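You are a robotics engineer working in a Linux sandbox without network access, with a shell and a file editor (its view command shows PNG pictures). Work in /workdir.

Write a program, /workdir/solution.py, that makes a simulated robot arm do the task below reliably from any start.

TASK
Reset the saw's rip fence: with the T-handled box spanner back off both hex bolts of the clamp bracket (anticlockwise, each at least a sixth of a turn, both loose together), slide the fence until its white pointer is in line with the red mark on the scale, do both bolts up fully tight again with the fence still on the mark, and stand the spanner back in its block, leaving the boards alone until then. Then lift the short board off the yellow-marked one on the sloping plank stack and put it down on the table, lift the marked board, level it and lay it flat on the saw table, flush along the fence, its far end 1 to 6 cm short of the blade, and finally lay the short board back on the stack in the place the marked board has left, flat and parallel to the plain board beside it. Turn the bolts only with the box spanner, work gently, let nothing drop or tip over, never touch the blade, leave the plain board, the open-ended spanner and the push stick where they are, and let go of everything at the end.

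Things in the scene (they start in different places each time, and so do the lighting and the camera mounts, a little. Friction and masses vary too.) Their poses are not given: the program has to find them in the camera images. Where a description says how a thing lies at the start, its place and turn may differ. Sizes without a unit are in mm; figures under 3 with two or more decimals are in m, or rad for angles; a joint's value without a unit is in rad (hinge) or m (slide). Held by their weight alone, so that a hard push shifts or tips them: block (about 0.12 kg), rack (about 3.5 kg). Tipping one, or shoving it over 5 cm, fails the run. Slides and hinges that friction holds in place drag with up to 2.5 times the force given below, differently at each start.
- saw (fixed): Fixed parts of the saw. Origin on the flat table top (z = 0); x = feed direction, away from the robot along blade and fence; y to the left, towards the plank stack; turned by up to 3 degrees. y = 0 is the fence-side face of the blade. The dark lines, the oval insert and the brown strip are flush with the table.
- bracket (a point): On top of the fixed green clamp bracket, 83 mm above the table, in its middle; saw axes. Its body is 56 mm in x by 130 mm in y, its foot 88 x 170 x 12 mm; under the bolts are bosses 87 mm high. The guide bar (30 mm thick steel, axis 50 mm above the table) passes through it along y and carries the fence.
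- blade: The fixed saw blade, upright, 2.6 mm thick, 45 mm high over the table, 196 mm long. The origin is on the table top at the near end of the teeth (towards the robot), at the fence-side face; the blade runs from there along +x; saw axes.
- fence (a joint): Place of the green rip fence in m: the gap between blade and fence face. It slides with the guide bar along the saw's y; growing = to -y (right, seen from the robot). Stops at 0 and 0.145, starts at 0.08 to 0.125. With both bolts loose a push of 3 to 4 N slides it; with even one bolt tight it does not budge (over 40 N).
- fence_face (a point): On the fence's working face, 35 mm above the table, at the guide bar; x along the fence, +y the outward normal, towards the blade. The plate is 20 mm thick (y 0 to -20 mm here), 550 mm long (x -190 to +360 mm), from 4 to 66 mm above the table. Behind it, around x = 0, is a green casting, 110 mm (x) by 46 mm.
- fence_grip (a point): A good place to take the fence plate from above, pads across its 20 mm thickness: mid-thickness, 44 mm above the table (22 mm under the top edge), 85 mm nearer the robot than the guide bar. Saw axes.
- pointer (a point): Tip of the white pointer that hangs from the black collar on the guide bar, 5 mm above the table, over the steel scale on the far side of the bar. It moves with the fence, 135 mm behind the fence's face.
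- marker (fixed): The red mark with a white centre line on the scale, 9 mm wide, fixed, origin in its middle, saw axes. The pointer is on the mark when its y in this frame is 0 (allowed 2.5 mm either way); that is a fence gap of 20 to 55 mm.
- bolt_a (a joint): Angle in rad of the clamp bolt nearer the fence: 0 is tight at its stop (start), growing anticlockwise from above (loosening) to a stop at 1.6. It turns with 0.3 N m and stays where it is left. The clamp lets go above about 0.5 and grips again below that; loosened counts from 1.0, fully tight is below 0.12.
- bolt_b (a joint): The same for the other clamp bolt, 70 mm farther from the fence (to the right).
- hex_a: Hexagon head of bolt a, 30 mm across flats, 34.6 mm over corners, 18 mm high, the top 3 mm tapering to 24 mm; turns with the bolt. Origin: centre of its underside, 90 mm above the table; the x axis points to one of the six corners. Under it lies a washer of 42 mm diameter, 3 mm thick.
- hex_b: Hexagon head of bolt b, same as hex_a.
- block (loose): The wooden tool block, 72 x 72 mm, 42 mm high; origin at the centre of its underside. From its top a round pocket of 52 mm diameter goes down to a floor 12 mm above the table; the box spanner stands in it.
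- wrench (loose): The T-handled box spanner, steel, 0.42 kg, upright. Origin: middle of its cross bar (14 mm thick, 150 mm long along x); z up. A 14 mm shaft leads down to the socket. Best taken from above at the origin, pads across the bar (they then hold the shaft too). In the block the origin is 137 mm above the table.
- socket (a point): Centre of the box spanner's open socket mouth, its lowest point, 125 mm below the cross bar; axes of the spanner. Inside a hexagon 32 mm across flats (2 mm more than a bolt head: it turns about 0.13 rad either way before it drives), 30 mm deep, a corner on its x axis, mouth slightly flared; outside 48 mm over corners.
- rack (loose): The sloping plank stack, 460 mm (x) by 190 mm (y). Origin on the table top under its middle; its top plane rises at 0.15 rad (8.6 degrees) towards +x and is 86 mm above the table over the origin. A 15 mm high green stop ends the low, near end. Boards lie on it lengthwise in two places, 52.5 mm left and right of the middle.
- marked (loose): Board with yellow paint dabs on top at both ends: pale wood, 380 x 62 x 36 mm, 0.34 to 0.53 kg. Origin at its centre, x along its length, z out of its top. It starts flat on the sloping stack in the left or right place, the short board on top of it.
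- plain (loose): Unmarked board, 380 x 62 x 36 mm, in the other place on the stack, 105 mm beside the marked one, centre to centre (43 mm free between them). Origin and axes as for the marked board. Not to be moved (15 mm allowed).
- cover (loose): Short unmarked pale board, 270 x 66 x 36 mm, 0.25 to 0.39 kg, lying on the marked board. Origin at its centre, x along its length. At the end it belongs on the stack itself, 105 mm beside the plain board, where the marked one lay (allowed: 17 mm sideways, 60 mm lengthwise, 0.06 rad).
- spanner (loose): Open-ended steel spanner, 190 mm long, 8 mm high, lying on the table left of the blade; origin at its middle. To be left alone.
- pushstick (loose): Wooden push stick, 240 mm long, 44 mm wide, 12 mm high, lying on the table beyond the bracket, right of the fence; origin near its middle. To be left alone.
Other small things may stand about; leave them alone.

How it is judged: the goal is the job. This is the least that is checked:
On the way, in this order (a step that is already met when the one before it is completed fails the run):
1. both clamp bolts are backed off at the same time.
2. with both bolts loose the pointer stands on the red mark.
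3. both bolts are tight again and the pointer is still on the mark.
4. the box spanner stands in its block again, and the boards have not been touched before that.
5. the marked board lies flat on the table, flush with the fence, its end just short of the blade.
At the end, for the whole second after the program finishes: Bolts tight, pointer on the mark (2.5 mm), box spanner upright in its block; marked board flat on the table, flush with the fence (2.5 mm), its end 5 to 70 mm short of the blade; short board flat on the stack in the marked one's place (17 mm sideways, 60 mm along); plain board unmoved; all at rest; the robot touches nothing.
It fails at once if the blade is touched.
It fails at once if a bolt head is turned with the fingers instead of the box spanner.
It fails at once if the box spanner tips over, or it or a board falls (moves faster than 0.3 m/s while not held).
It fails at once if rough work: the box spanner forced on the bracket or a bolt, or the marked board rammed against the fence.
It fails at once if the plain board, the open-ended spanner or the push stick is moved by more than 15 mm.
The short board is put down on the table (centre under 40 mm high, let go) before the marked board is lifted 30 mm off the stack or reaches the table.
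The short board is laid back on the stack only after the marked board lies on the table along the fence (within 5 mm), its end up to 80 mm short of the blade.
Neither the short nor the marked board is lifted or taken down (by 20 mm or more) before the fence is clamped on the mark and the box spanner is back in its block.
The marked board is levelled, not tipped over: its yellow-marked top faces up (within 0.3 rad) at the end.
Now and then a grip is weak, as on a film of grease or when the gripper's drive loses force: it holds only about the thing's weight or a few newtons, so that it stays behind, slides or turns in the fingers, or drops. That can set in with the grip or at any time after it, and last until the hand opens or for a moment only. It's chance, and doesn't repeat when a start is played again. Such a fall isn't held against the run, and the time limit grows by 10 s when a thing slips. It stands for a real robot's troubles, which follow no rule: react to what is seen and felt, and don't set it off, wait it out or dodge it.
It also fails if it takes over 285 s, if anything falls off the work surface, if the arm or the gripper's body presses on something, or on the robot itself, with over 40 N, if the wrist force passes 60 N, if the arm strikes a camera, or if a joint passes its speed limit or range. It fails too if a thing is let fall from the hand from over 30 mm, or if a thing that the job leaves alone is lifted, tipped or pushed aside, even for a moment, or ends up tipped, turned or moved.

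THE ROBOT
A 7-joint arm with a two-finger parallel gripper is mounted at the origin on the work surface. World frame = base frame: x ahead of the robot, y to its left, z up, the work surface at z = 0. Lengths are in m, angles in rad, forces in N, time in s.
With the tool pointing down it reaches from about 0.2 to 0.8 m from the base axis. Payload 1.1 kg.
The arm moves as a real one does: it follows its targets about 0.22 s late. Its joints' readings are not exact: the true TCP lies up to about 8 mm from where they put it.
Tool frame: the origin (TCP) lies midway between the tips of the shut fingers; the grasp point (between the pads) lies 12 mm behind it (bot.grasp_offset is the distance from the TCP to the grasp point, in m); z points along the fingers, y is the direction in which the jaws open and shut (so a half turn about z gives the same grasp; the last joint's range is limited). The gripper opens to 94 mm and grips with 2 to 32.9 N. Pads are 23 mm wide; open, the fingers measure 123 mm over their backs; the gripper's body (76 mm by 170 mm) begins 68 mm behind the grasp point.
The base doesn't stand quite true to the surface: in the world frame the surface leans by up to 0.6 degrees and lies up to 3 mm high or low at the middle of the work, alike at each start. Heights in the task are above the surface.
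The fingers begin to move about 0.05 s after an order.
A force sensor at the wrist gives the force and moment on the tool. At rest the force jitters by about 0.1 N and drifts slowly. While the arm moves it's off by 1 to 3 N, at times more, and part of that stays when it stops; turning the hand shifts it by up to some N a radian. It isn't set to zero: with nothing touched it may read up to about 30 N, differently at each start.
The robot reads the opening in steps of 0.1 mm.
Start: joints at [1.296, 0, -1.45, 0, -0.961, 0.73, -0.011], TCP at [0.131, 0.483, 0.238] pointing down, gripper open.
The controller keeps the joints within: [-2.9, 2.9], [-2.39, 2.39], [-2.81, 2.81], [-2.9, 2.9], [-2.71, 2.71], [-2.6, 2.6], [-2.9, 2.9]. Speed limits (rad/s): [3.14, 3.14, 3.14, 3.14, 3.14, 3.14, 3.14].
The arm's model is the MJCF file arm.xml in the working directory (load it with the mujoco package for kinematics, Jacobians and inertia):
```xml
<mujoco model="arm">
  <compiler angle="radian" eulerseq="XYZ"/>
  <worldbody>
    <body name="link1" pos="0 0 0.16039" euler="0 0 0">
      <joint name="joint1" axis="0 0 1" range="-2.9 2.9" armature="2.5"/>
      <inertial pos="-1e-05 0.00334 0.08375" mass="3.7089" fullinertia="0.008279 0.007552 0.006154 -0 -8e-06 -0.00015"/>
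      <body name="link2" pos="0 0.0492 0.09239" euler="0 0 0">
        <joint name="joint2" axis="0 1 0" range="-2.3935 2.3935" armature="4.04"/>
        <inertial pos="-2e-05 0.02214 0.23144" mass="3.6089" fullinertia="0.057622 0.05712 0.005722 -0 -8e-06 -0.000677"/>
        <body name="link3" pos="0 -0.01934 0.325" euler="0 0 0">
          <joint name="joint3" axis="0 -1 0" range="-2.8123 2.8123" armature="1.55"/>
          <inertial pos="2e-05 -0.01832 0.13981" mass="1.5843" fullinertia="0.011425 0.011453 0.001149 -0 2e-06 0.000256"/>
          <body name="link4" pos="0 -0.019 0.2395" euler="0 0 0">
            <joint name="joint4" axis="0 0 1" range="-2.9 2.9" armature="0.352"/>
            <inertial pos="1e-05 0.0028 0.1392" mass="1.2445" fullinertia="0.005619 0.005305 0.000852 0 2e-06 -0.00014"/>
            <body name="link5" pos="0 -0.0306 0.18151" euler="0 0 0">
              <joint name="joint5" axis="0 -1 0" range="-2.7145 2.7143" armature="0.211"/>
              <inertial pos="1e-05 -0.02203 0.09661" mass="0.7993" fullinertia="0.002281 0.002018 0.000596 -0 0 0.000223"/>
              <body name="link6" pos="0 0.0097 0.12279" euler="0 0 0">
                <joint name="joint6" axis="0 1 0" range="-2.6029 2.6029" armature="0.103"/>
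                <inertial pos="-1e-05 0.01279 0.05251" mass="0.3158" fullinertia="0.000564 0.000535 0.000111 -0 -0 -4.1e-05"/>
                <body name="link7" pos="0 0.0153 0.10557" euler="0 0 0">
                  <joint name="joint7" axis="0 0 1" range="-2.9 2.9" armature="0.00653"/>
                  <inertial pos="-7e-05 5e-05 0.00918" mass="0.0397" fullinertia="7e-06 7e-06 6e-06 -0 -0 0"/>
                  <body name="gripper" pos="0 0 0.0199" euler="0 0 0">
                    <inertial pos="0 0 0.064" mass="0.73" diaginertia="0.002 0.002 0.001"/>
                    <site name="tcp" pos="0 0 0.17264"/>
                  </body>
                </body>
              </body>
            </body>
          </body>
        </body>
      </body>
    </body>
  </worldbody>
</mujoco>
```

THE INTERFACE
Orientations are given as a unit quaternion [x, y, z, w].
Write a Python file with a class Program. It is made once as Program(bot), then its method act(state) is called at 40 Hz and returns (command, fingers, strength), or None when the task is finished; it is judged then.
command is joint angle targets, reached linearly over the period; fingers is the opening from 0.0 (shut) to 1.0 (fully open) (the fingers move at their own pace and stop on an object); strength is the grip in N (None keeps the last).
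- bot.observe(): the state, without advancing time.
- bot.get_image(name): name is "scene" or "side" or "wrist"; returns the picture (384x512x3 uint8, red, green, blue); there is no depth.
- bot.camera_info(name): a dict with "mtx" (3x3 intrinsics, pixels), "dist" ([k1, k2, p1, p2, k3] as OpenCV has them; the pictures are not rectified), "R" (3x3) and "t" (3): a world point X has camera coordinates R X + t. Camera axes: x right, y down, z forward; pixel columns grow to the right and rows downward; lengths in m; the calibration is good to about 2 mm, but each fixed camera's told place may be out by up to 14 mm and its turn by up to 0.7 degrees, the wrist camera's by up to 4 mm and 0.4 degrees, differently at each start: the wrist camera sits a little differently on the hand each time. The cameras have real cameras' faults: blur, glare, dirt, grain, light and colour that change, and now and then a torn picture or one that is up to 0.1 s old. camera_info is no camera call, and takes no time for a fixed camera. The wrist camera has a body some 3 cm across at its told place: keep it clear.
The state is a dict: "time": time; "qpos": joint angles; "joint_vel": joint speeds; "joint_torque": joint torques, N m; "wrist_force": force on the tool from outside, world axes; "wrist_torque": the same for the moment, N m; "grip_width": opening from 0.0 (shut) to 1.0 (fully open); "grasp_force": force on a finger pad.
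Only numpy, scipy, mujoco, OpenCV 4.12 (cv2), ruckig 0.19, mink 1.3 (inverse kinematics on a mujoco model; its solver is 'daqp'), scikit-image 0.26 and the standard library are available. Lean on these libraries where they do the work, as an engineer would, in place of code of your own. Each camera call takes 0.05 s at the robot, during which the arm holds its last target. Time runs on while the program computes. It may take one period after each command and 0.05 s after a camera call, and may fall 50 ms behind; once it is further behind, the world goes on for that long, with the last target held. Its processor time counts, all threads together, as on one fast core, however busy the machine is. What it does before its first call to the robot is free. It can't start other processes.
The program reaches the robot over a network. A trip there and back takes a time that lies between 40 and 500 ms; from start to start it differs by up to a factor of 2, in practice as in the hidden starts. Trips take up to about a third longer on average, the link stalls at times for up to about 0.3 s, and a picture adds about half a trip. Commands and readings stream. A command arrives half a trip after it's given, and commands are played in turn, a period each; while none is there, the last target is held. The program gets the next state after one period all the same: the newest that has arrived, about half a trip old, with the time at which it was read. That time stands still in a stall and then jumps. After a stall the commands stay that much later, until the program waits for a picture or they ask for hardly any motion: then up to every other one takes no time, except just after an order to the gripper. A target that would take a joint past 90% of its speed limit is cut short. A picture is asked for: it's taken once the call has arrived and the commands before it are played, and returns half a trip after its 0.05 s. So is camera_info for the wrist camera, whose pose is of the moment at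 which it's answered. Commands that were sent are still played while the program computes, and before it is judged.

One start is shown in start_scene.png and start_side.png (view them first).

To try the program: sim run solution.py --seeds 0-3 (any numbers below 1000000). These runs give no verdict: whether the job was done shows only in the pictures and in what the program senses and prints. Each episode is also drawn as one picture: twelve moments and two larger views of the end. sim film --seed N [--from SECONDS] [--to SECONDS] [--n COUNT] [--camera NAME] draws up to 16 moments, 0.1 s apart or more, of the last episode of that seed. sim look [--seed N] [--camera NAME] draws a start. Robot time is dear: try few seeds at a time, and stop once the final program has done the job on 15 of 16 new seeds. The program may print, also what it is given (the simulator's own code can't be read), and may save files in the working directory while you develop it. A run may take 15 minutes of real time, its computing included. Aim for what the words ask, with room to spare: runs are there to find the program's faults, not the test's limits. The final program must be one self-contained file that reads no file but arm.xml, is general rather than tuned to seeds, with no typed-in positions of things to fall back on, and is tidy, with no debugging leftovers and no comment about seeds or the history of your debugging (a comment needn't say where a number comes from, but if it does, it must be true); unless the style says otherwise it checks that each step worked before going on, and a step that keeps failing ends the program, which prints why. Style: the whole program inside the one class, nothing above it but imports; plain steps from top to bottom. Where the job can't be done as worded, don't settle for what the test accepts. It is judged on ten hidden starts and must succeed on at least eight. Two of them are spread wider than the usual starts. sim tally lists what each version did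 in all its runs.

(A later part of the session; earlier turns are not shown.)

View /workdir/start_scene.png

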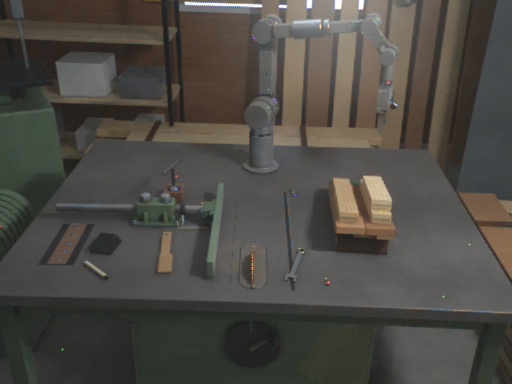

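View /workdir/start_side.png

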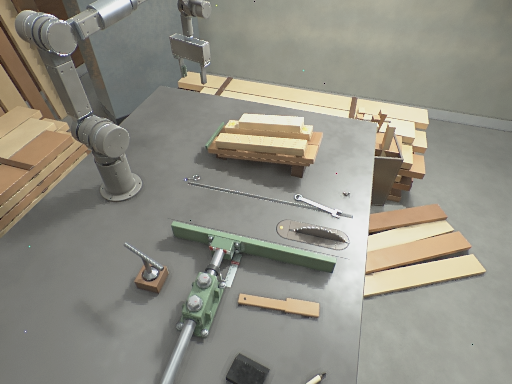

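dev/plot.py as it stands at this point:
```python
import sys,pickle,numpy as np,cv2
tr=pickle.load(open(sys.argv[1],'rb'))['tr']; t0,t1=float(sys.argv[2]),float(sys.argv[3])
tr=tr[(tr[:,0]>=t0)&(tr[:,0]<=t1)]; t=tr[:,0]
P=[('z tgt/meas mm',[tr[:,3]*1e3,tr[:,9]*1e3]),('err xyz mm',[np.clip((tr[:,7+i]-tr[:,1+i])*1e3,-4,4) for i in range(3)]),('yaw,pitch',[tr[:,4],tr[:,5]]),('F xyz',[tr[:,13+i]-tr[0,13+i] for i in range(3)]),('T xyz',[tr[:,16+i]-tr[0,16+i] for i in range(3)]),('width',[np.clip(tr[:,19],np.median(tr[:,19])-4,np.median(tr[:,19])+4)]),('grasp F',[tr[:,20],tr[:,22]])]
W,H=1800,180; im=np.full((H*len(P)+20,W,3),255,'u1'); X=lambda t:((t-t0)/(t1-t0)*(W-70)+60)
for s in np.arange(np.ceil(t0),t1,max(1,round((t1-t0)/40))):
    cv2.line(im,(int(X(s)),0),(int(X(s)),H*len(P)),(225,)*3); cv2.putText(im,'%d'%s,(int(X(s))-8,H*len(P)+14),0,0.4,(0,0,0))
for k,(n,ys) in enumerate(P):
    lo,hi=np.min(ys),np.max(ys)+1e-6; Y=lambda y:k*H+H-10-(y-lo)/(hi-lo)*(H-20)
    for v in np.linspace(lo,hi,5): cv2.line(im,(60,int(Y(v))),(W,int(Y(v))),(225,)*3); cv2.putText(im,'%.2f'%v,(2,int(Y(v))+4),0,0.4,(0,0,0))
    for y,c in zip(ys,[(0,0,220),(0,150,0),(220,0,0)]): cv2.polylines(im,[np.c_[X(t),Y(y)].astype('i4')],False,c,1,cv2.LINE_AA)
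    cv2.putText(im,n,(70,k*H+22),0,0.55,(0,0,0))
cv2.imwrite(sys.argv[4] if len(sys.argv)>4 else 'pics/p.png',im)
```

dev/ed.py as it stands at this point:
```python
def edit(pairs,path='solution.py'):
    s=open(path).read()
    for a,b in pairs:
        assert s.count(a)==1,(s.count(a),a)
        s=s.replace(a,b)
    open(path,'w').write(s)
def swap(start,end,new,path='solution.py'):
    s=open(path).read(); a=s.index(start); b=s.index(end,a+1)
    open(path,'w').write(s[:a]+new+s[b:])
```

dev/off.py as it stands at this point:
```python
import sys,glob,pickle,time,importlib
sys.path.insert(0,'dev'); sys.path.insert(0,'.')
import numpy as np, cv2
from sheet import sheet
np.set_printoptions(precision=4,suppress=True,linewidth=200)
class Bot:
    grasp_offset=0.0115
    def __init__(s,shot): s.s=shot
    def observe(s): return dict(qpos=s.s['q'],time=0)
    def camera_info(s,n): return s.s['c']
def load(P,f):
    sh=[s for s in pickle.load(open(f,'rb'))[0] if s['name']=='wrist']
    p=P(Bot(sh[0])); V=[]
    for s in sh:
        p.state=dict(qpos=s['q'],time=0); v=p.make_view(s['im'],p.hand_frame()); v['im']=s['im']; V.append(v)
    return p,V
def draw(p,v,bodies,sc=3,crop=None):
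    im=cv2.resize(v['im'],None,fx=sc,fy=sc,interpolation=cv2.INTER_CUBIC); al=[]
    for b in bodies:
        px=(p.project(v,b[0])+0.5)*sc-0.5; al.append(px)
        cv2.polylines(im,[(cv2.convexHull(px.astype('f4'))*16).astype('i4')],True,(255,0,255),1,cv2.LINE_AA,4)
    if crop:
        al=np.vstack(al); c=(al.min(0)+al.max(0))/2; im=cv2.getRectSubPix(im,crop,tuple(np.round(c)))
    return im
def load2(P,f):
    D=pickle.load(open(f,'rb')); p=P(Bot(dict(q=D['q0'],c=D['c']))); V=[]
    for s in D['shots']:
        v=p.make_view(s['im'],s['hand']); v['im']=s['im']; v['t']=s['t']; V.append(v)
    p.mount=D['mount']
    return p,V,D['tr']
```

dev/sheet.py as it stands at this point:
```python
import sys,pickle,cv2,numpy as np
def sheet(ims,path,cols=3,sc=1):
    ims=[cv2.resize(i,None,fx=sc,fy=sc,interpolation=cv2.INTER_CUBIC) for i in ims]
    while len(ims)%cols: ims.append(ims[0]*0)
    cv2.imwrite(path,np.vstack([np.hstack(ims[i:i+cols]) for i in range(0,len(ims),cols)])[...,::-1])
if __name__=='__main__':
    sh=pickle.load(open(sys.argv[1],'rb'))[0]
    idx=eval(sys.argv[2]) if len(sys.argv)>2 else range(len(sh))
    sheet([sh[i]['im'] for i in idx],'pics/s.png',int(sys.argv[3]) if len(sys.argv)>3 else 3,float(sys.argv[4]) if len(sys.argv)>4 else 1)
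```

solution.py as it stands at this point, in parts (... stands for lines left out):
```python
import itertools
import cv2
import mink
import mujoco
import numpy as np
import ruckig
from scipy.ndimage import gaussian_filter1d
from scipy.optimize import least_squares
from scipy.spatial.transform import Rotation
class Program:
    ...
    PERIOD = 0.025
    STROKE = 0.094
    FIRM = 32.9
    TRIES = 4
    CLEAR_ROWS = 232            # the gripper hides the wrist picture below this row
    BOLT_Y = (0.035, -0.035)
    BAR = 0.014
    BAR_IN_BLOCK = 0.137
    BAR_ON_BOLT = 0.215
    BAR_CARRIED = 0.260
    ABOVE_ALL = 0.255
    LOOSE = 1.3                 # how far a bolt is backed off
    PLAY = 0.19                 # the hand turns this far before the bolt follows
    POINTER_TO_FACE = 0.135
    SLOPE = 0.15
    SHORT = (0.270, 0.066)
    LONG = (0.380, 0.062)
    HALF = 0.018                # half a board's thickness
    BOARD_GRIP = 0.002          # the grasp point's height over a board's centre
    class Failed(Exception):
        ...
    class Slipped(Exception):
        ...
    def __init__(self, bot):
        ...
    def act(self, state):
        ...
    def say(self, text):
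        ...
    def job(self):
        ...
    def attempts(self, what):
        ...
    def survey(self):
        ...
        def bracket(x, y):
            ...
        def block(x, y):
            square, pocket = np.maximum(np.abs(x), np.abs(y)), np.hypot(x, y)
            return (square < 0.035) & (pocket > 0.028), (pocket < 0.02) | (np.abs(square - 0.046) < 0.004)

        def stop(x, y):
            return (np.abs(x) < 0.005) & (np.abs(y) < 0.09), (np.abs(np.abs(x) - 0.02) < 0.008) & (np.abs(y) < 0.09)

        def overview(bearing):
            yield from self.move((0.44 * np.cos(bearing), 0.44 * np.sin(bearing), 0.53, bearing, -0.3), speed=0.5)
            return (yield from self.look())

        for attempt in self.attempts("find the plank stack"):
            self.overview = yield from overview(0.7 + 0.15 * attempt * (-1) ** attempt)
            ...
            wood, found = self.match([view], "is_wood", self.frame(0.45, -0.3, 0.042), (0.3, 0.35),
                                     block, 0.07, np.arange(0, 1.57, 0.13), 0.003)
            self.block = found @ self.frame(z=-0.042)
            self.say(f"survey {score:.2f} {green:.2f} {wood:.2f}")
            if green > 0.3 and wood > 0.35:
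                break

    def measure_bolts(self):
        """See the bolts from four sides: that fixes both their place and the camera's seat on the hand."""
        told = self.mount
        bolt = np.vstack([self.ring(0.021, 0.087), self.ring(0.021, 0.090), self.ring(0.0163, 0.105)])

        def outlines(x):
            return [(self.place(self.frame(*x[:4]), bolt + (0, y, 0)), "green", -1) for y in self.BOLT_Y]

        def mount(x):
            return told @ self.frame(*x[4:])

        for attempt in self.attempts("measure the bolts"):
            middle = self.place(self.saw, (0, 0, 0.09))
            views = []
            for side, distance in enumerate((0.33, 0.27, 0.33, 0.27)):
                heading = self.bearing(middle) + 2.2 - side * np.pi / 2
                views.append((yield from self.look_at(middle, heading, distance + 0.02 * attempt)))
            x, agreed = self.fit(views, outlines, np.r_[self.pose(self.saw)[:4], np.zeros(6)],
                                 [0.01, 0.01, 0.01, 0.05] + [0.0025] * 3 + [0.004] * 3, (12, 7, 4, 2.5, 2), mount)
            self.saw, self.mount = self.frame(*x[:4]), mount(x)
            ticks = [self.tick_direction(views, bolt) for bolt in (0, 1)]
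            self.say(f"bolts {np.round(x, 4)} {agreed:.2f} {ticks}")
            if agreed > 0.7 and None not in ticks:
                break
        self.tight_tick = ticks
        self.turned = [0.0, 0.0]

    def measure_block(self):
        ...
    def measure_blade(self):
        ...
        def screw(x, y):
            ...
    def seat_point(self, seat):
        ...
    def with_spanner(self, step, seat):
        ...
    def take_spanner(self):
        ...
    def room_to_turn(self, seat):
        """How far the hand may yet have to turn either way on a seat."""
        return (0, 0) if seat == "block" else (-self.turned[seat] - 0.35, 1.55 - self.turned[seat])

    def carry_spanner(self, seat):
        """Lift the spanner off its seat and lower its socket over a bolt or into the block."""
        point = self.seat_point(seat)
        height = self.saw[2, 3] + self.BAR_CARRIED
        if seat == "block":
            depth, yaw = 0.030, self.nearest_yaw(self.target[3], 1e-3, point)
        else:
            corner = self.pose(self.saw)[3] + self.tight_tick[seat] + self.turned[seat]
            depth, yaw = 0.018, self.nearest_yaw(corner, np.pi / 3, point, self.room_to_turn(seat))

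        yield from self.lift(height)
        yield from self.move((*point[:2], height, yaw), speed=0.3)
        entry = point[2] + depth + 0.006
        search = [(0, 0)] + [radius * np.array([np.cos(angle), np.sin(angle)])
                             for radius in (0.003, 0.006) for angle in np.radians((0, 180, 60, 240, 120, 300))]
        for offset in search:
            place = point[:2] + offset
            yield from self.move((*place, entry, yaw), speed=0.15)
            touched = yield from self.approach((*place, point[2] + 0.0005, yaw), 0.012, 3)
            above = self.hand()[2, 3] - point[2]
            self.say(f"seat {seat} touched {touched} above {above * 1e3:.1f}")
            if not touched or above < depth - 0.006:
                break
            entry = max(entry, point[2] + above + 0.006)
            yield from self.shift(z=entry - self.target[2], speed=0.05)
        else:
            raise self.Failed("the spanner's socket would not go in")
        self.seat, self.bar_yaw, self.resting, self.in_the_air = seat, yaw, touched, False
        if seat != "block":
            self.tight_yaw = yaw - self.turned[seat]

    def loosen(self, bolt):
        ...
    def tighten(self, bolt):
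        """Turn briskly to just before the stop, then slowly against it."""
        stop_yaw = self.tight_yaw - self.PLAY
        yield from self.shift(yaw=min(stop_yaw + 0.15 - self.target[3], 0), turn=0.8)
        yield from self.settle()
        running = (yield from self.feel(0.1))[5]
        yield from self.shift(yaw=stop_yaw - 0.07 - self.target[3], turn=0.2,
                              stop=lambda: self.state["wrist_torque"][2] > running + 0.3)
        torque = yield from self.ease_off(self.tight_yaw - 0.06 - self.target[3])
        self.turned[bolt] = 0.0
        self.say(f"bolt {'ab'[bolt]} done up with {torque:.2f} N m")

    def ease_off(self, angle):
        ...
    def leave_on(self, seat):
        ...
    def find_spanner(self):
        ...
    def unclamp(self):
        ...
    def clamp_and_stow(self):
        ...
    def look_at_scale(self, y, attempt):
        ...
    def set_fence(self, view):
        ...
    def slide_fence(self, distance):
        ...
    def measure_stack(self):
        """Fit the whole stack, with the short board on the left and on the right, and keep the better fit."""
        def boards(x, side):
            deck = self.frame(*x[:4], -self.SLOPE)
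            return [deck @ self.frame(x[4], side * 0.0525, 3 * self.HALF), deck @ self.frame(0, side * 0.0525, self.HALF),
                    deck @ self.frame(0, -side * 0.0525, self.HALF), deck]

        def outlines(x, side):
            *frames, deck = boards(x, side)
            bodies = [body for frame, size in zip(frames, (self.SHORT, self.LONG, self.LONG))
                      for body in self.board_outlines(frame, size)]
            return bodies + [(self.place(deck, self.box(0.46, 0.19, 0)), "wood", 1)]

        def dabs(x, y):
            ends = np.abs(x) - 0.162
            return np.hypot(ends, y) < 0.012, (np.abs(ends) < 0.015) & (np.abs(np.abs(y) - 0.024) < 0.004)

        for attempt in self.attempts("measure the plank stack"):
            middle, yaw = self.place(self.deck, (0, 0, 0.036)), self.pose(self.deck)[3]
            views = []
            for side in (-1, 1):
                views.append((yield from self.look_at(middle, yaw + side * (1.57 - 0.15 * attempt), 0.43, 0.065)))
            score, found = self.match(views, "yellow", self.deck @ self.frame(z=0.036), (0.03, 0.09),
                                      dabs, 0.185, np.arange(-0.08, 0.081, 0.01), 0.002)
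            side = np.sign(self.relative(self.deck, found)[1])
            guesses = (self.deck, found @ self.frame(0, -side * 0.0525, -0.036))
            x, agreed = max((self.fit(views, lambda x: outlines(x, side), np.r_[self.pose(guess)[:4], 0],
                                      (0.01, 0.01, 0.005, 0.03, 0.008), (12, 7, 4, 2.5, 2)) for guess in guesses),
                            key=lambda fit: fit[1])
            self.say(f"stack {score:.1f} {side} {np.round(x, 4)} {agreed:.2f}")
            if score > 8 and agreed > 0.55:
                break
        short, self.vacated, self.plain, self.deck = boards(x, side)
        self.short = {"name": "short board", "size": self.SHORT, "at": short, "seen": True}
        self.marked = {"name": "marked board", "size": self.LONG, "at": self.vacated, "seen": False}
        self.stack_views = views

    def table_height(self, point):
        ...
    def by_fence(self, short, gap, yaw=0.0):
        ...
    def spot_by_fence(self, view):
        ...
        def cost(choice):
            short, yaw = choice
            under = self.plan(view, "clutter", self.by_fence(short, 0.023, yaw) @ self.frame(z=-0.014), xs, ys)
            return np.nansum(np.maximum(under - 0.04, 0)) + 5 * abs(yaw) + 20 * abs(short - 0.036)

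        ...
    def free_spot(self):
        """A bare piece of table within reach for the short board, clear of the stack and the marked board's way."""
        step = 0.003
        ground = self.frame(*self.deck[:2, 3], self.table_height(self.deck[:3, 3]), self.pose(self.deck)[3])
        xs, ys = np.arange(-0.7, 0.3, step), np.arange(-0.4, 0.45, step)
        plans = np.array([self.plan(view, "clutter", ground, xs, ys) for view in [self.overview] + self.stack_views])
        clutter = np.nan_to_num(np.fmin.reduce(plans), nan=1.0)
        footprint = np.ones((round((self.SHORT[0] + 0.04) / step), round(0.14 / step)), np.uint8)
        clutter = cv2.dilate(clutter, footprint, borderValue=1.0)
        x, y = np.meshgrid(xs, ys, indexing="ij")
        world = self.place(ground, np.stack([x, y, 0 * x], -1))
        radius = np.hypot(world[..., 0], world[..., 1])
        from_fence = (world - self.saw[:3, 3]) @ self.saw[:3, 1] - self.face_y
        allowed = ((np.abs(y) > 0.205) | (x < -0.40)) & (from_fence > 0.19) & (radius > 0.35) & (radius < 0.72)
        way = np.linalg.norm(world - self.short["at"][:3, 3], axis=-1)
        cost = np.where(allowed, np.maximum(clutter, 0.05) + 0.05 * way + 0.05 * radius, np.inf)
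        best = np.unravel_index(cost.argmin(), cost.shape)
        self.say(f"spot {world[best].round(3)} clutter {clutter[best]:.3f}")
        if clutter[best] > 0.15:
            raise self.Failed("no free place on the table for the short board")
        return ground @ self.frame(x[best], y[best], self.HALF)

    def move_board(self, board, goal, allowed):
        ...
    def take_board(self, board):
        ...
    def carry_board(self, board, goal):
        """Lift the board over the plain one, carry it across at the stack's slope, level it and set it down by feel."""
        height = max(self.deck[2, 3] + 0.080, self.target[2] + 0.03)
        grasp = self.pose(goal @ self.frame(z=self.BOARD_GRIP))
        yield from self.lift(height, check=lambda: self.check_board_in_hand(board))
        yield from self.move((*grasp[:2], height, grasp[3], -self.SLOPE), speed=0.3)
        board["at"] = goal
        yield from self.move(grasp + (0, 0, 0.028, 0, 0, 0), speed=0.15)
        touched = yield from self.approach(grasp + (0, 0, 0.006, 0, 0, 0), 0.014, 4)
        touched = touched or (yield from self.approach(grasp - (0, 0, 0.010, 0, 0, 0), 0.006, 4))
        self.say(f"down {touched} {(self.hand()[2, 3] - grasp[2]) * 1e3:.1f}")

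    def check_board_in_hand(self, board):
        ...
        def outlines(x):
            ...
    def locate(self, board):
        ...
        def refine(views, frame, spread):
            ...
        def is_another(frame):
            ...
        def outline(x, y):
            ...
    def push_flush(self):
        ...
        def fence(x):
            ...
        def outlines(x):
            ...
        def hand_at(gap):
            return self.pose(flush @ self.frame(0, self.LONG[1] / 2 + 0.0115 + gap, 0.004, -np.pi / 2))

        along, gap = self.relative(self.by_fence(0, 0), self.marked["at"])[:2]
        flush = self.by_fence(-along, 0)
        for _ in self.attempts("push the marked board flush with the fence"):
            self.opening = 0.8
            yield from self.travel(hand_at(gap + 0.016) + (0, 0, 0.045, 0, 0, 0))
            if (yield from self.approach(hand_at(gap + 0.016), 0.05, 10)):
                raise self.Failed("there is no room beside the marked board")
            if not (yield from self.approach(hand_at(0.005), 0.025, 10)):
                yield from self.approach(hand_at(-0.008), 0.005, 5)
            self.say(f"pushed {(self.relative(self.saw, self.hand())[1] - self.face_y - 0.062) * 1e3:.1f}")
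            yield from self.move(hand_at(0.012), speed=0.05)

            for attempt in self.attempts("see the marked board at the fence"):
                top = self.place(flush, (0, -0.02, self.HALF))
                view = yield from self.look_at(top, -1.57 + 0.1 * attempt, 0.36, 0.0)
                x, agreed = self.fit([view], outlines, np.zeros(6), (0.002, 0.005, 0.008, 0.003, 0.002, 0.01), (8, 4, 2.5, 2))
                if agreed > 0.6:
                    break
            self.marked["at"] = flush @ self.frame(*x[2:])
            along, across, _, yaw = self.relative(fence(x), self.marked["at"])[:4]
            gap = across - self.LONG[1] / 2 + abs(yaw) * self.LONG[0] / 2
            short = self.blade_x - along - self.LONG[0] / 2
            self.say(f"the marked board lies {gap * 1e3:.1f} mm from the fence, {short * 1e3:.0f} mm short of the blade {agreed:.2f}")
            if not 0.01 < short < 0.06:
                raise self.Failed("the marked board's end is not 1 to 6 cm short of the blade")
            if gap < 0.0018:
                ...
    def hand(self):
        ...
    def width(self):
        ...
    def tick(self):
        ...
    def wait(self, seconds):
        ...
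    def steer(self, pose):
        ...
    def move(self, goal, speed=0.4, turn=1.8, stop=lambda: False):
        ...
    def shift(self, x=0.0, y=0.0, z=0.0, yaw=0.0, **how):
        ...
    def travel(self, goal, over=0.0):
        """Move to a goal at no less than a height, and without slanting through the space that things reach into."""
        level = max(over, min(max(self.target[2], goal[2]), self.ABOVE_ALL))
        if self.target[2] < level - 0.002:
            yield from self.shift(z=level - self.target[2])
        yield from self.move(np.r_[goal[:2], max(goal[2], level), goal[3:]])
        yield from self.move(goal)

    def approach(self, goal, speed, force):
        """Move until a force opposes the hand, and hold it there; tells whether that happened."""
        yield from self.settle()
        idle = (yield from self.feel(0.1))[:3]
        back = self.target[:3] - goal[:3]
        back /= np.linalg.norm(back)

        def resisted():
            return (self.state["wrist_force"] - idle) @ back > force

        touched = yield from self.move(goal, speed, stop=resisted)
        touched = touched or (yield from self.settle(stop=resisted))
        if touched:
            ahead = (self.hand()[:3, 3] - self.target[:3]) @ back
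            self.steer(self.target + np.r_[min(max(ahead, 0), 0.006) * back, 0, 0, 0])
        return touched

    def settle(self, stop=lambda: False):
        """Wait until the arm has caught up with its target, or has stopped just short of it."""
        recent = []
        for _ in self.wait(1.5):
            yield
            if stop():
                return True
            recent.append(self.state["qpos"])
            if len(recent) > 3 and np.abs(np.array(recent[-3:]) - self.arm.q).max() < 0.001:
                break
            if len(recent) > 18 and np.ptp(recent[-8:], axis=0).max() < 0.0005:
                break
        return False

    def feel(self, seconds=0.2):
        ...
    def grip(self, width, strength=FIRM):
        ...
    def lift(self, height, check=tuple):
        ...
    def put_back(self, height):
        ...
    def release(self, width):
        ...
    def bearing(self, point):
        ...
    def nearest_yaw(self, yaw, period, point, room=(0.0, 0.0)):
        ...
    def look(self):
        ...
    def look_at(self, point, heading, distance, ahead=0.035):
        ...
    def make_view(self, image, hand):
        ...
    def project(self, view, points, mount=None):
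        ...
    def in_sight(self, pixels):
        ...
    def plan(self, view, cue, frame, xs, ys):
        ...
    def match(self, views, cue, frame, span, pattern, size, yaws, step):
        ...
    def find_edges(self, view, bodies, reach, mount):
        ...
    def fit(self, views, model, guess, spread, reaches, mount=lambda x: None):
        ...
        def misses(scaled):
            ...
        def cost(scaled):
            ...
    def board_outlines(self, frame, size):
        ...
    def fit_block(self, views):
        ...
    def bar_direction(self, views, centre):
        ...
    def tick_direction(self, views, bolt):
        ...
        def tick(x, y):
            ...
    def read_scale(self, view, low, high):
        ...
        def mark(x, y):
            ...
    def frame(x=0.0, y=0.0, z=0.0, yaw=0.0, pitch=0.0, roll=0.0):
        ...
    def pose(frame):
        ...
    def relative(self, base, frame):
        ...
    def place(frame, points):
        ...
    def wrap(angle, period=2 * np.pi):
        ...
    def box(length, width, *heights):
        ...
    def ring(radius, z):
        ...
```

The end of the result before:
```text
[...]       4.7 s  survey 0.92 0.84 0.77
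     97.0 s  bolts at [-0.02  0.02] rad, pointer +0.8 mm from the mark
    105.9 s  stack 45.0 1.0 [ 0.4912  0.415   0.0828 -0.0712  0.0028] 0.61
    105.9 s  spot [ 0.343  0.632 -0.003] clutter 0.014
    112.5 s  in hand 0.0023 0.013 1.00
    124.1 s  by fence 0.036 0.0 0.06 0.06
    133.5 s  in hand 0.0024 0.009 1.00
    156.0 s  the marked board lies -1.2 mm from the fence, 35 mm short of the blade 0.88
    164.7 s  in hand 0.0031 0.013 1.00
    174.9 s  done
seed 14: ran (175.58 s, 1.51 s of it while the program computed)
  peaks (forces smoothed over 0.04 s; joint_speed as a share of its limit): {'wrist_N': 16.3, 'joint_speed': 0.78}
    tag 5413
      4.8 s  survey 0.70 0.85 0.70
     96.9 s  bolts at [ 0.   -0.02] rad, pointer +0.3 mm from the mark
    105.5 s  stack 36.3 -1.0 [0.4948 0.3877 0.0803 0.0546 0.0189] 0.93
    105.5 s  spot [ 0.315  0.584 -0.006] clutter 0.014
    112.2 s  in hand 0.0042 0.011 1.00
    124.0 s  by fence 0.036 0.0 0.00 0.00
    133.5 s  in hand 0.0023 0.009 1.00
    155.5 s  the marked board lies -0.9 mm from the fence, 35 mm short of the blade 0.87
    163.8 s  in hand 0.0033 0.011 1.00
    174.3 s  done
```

```bash
cd /workdir; awk '/^seed 9/,/^seed 10/' log/e.txt | head -45; awk '/^seed 12/,/^seed 13/' log/e.txt | sed -n 28,50p; python - <<'E'
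import sys,glob
sys.path.insert(0,'dev')
from sheet import *
ims=[]
for f,ts in (('4180',(2,103,106.2,124.4)),('1893',(97.3,124.1,127,182)),('4853',(2,103,105.9,99)),('3109',(2,103,105.8,99))):
    S=pickle.load(open('log/e_%s.pkl'%f,'rb'))['shots']
    ims+=[min(S,key=lambda s:abs(s['t']-t))['im'] for t in ts]
sheet(ims,'pics/s.png',4,1)
E
python dev/plot.py log/e_1893.pkl 64 124
```

View /workdir/pics/s.png

View /workdir/pics/p.png

```text
seed 9: ran (201.92 s, 2.23 s of it while the program computed)
  peaks (forces smoothed over 0.04 s; joint_speed as a share of its limit): {'wrist_N': 16.11, 'joint_speed': 0.77}
  printed:
    tag 1893
      4.8 s  survey 0.55 0.68 0.66
     15.7 s  bolts [ 0.5436 -0.3032 -0.0025  0.0136 -0.0009  0.0003 -0.0001 -0.0007 -0.0028 -0.002 ] 0.98 [0.380000000000003, -0.21999999999999753]
     20.6 s  block [ 0.324  -0.344  -0.003   1.5656] 0.87
     20.6 s  bar 2.05 10.2 0.10
     31.9 s  seat 0 touched False above 0.7
     36.2 s  bolt a backed off with 0.31 N m
     41.8 s  seat 1 touched False above -0.1
     46.0 s  bolt b backed off with 0.29 N m
     50.7 s  bolt a stands at 1.30 rad
     50.7 s  scale 0.46 99 0.1777 0.0975
     50.7 s  pointer -80.2 mm from the mark
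     62.5 s  scale 0.88 97 0.1775 0.1783
     62.5 s  pointer +0.8 mm from the mark
     73.5 s  bolt b done up with 0.54 N m
     78.3 s  seat 0 touched True above 6.9
     84.9 s  bolt a done up with 0.42 N m
     92.1 s  seat block touched False above 0.9
     97.3 s  scale 0.81 85 0.1785 0.1792
     97.3 s  bolts at [ 0.1  -0.04] rad, pointer +0.7 mm from the mark
    108.2 s  seat 0 touched False above 0.7
    112.2 s  bolt a done up with 0.43 N m
    119.5 s  seat block touched False above 0.9
    124.1 s  scale 0.81 94 0.1782 0.1790
    124.1 s  bolts at [ 0.04 -0.04] rad, pointer +0.8 mm from the mark
    127.3 s  blade 48.8 0.197
    132.4 s  stack 32.0 -1.0 [ 0.4772  0.3487  0.0805 -0.0251  0.0181] 0.87
    132.4 s  spot [ 0.328  0.558 -0.006] clutter 0.012
    139.4 s  in hand 0.0045 0.006 1.00
    146.4 s  down True -1.5
    151.2 s  locate [-0.      0.0001  0.0004  0.0001] 1.00
    151.2 s  the short board is in place: [-0.      0.0001  0.0004  0.0001]
    151.2 s  by fence 0.046 -0.04 1.20 9.30
    153.9 s  locate [-0.     -0.0009  0.0019  0.0001] 0.99
    160.9 s  in hand 0.0021 0.002 1.00
    167.3 s  down True 1.5
    172.0 s  locate [-0.0003 -0.0006  0.0014 -0.0002] 1.00
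    172.0 s  the marked board is in place: [-0.0003 -0.0006  0.0014 -0.0002]
    179.6 s  pushed 10.5
    182.4 s  the marked board lies -0.8 mm from the fence, 44 mm short of the blade 0.85
    190.4 s  in hand 0.0029 0.011 1.00
    196.1 s  down True 2.6
    120.9 s  down True -1.3
    125.7 s  locate [-0.0003 -0.0001  0.0001 -0.0005] 1.00
    125.7 s  the short board is in place: [-0.0003 -0.0001  0.0001 -0.0005]
    125.7 s  by fence 0.046 0.04 0.80 1.34
    128.3 s  locate [ 0.0002 -0.0012  0.0019 -0.0007] 0.97
    133.5 s  the marked board slipped: the grip weakened
    138.0 s  locate [ 0.     -0.0001  0.0001 -0.0008] 0.97
    145.1 s  in hand 0.0023 0.011 1.00
    151.5 s  down True 2.4
    156.3 s  locate [-0.0006 -0.001   0.0022  0.0001] 1.00
    156.3 s  the marked board is in place: [-0.0006 -0.001   0.0022  0.0001]
    163.9 s  pushed 10.3
    166.7 s  the marked board lies -1.2 mm from the fence, 48 mm short of the blade 0.86
    175.2 s  in hand 0.0031 0.008 1.00
    181.0 s  down True 1.9
    185.4 s  locate [ 0.0017 -0.0001  0.0018 -0.0012] 1.00
    185.4 s  the short board is in place: [ 0.0017 -0.0001  0.0018 -0.0012]
    185.4 s  done
seed 13: ran (176.27 s, 1.68 s of it while the program computed)
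```

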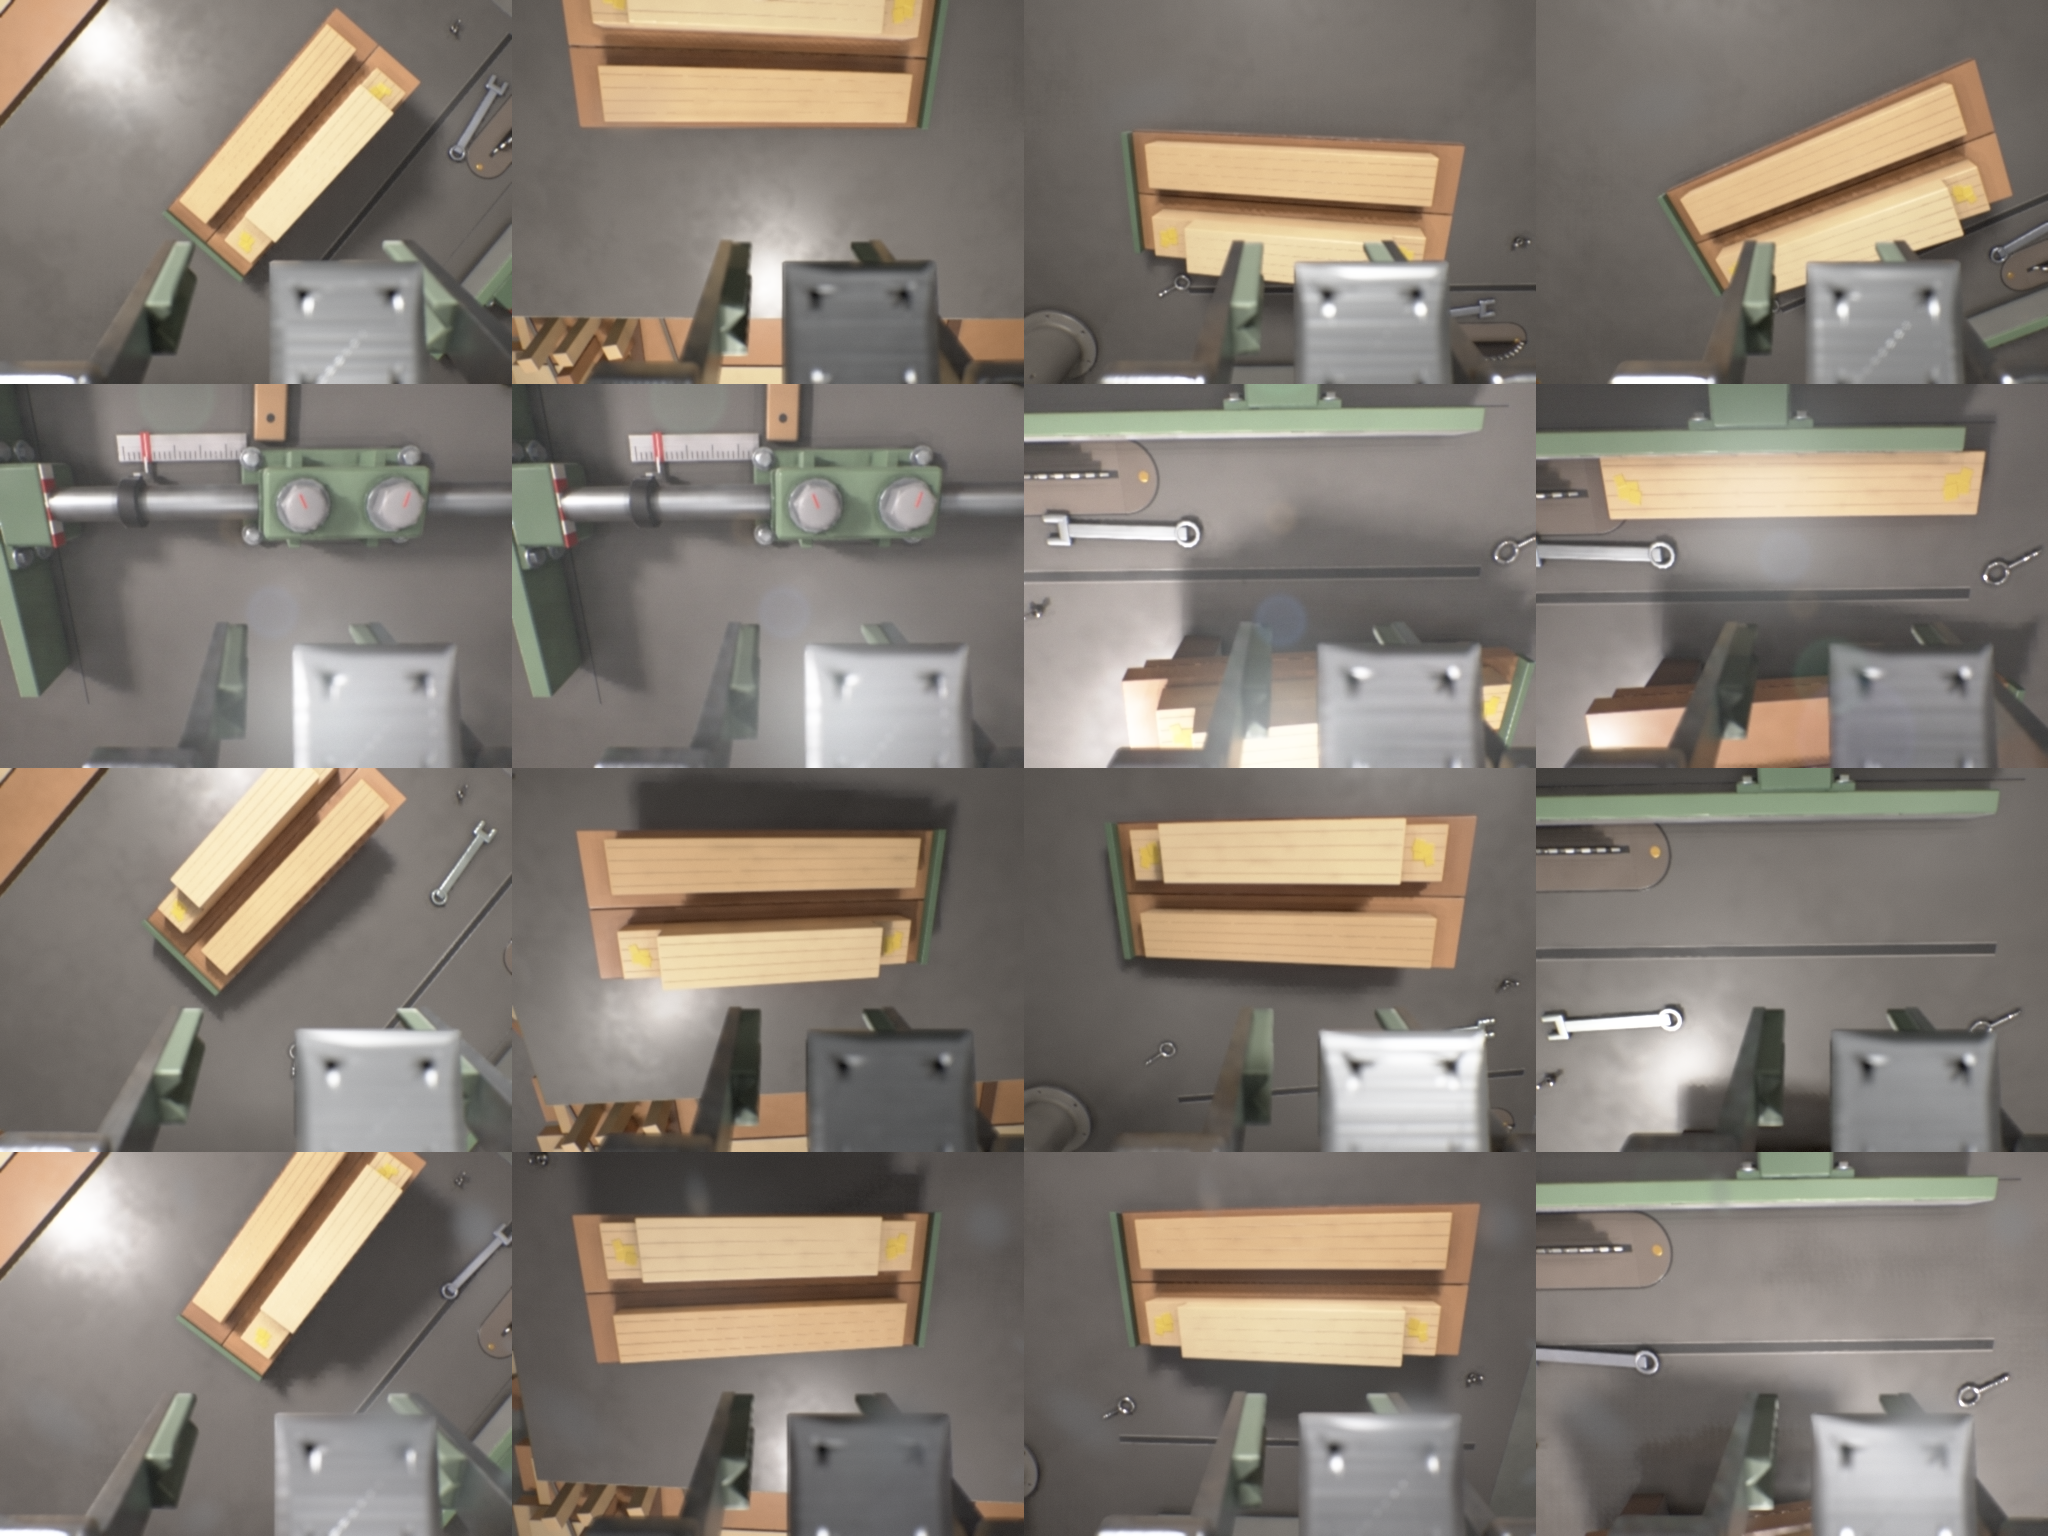

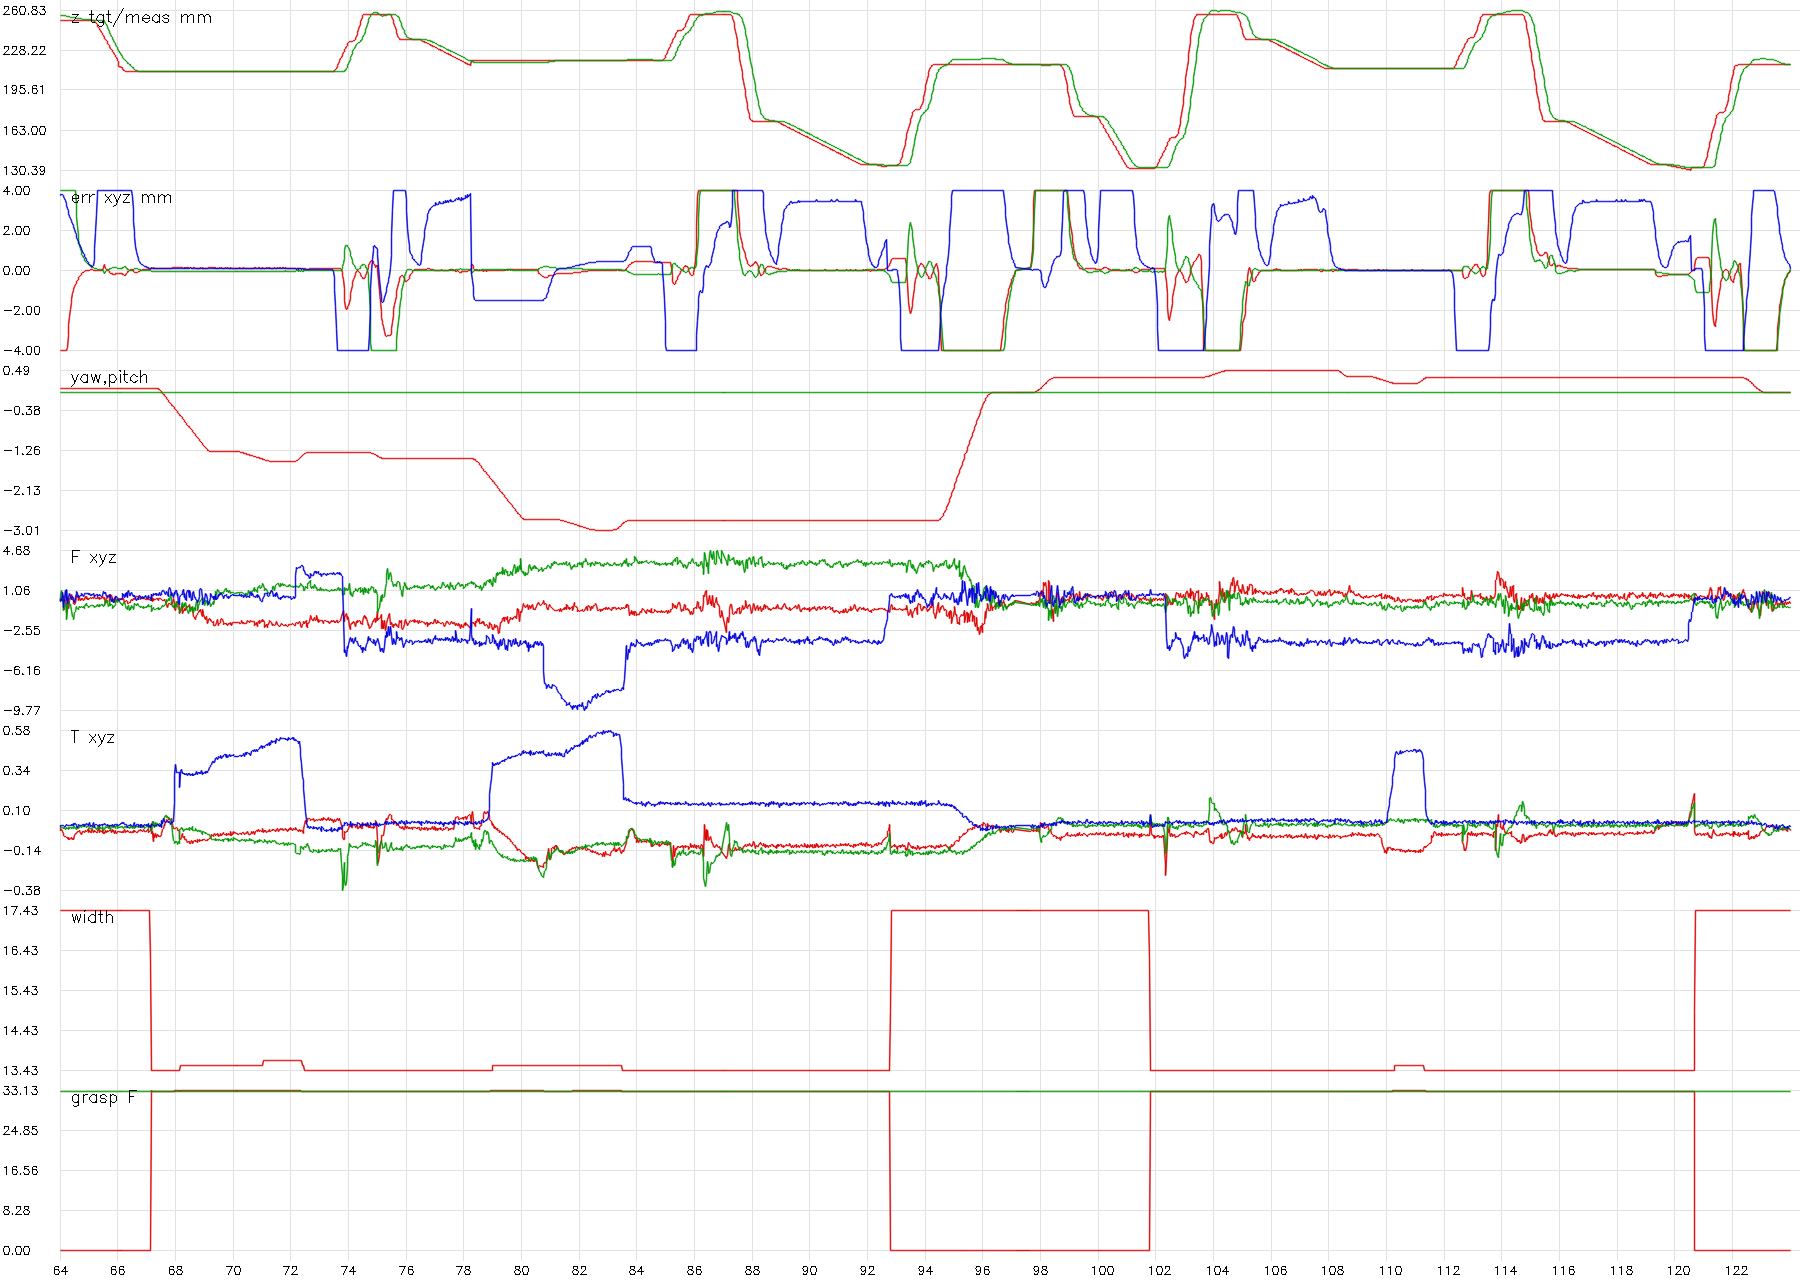

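```bash
cd /workdir; grep -h "done up" log/e.txt | awk '{printf "%s ",$8}'; echo; python - <<'E'
import sys; sys.path.insert(0,'dev')
from ed import *
swap("        def overview(bearing):","    def measure_bolts(",'''        def overview(bearing, radii):
            views = []
            for radius in radii:
                yield from self.move((radius * np.cos(bearing), radius * np.sin(bearing), 0.53, bearing, -0.3), speed=0.5)
                views.append((yield from self.look()))
            return views

        for attempt in self.attempts("find the plank stack"):
            self.table_views = yield from overview(0.8 + 0.1 * attempt * (-1) ** attempt, (0.47, 0.32))
            score, found = self.match(self.table_views, "is_green", self.frame(0.35, 0.4, 0.066), (0.25, 0.3),
                                      stop, 0.1, np.arange(-0.4, 0.41, 0.04), 0.003)
            self.deck = found @ self.frame(0.232, 0, 0.02, 0, -self.SLOPE)
            if score > 0.22:
                break

        for attempt in self.attempts("find the bracket and the block"):
            views = yield from overview(-0.6 + 0.1 * attempt * (-1) ** attempt, (0.32, 0.47))
            green, found = self.match(views, "is_green", self.frame(0.5, -0.3, 0.09), (0.25, 0.3),
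                                      bracket, 0.075, np.arange(-0.12, 0.13, 0.04), 0.002)
            self.saw = found @ self.frame(z=-0.09)
            wood, found = self.match(views, "is_wood", self.frame(0.45, -0.3, 0.042), (0.3, 0.35),
                                     block, 0.07, np.arange(0, 1.57, 0.13), 0.003)
            self.block = found @ self.frame(z=-0.042)
            self.say(f"survey {score:.2f} {green:.2f} {wood:.2f}")
            if green > 0.3 and wood > 0.35:
                break

''')
swap("    def approach(","    def settle(",'''    def approach(self, goal, speed, force):
        """Move until a lasting force opposes the hand, and hold it there; tells whether that happened."""
        yield from self.settle()
        idle = (yield from self.feel(0.1))[:3]
        back = self.target[:3] - goal[:3]
        back /= np.linalg.norm(back)

        def resisted():
            return (self.state["wrist_force"] - idle) @ back > force

        for _ in range(self.TRIES):
            if not ((yield from self.move(goal, speed, stop=resisted)) or (yield from self.settle(stop=resisted))):
                return False
            lag = (self.hand()[:3, 3] - self.target[:3]) @ back
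            self.steer(self.target + np.r_[max(lag, 0) * back, 0, 0, 0])
            yield from self.wait(0.3)
            if ((yield from self.feel(0.1))[:3] - idle) @ back > 0.6 * force:
                break
        return True

''')
edit([
('''        else:
            raise self.Failed("the spanner's socket would not go in")
''','''        else:
            raise self.Failed("the spanner's socket would not go in")
        if touched and above > 0.003:
            touched = yield from self.approach((*place, point[2] + 0.0005, yaw), 0.006, 4)
'''),
("stop_yaw - 0.07 - self.target[3], turn=0.2,","stop_yaw - 0.2 - self.target[3], turn=0.16,"),
("running + 0.3)","running + 0.26)"),("stop_yaw + 0.15 -","stop_yaw + 0.1 -"),
("(-self.turned[seat] - 0.35,","(-self.turned[seat] - 0.4,"),
("        touched = yield from self.approach(grasp + (0, 0, 0.006, 0, 0, 0), 0.014, 4)\n        touched = touched or (yield from self.approach(grasp - (0, 0, 0.010, 0, 0, 0), 0.006, 4))",
 "        yield from self.approach(grasp + (0, 0, 0.007, 0, 0, 0), 0.014, 4)\n        touched = yield from self.approach(grasp - (0, 0, 0.010, 0, 0, 0), 0.006, 4)"),
("under - 0.04, 0","under - 0.06, 0"),("gap < 0.0018","gap < 0.0012"),
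("for view in [self.overview] + self.stack_views","for view in self.table_views"),
("        self.stack_views = views\n","        self.table_views += views\n"),
])
E
cat > dev/t6.py <<'E'
from off import *
from solution import Program
import re
txt=open('log/e.txt').read()
ims=[]
for blk in txt.split('tag ')[1:]:
    tag=blk[:4]; m=re.search(r'([\d.]+) s  stack [\d.]+ (\S+) \[(.*?)\]',blk); t=float(m[1]); side=float(m[2]); x0=np.array(m[3].split(),float)
    if tag=='4180': continue
    p,V,tr=load2(Program,'log/e_%s.pkl'%tag); F=p.frame
    views=[v for v in V if t-3.5<v['t']<t+0.1]
    def outl(x):
        deck=F(*x[:4],-0.15); fr=[deck@F(x[4],side*0.0525,0.054),deck@F(0,side*0.0525,0.018),deck@F(0,-side*0.0525,0.018)]
        return [b for f,s in zip(fr,(p.SHORT,p.LONG,p.LONG)) for b in p.board_outlines(f,s)]+[(p.place(deck,p.box(0.46,0.19,0)),'wood',1)]
    print(tag,len(views))
    for dz in (0,):
        print('  ',*p.fit(views,outl,x0+(0,0,dz,0,0),(0.01,0.01,0.005,0.03,0.008),(7,4,2.5,2)))
    for v in views: print('    one',*p.fit([v],outl,x0,(0.01,0.01,0.005,0.03,0.008),(7,4,2.5,2)))
E
python dev/t6.py
```

```text
0.81 0.48 0.72 0.81 0.54 0.42 0.43 0.90 0.59 0.85 0.64 0.84 0.83 0.64 0.40 0.64 0.70 
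7666 2
   [ 0.5251  0.3859  0.0802 -0.0496  0.0044] 0.9790979097909791
    one [ 0.525   0.3855  0.081  -0.0497  0.0043] 0.9802197802197802
    one [ 0.5249  0.3861  0.0806 -0.0495  0.0044] 0.9779735682819384
3109 2
   [0.5325 0.3811 0.082  0.0543 0.0081] 0.7059471365638766
    one [0.5324 0.3803 0.0835 0.0545 0.008 ] 0.8609271523178808
    one [0.5324 0.3823 0.0823 0.0539 0.0081] 0.8483516483516483
1893 2
   [ 0.4772  0.3487  0.0804 -0.0251  0.0181] 0.8668310727496917
    one [ 0.4773  0.3481  0.0824 -0.0248  0.0182] 0.9783132530120482
    one [ 0.4765  0.3498  0.0817 -0.0257  0.0186] 0.9723618090452262
9156 2
   [0.523  0.4039 0.0796 0.0689 0.0038] 0.8392070484581498
    one [0.5229 0.4033 0.0808 0.0687 0.0039] 0.960352422907489
    one [0.523  0.4048 0.0798 0.0684 0.0039] 0.7929515418502202
5050 2
   [0.5233 0.3146 0.0819 0.0176 0.0137] 0.9309551208285386
    one [0.5238 0.3141 0.0833 0.0175 0.0136] 0.9685990338164251
    one [0.5224 0.3152 0.0838 0.0175 0.014 ] 0.9758241758241758
4853 2
   [ 0.4912  0.415   0.0827 -0.0711  0.0028] 0.6090308370044053
    one [ 0.4912  0.4131  0.0849 -0.0706  0.0033] 0.7070484581497798
    one [ 0.4909  0.4163  0.0843 -0.073   0.003 ] 0.7208791208791209
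5413 2
   [0.4948 0.3877 0.0803 0.0546 0.0189] 0.937070938215103
    one [0.4955 0.3874 0.0807 0.0549 0.0186] 0.9806763285024155
    one [0.494  0.388  0.0813 0.0543 0.0193] 1.0
```

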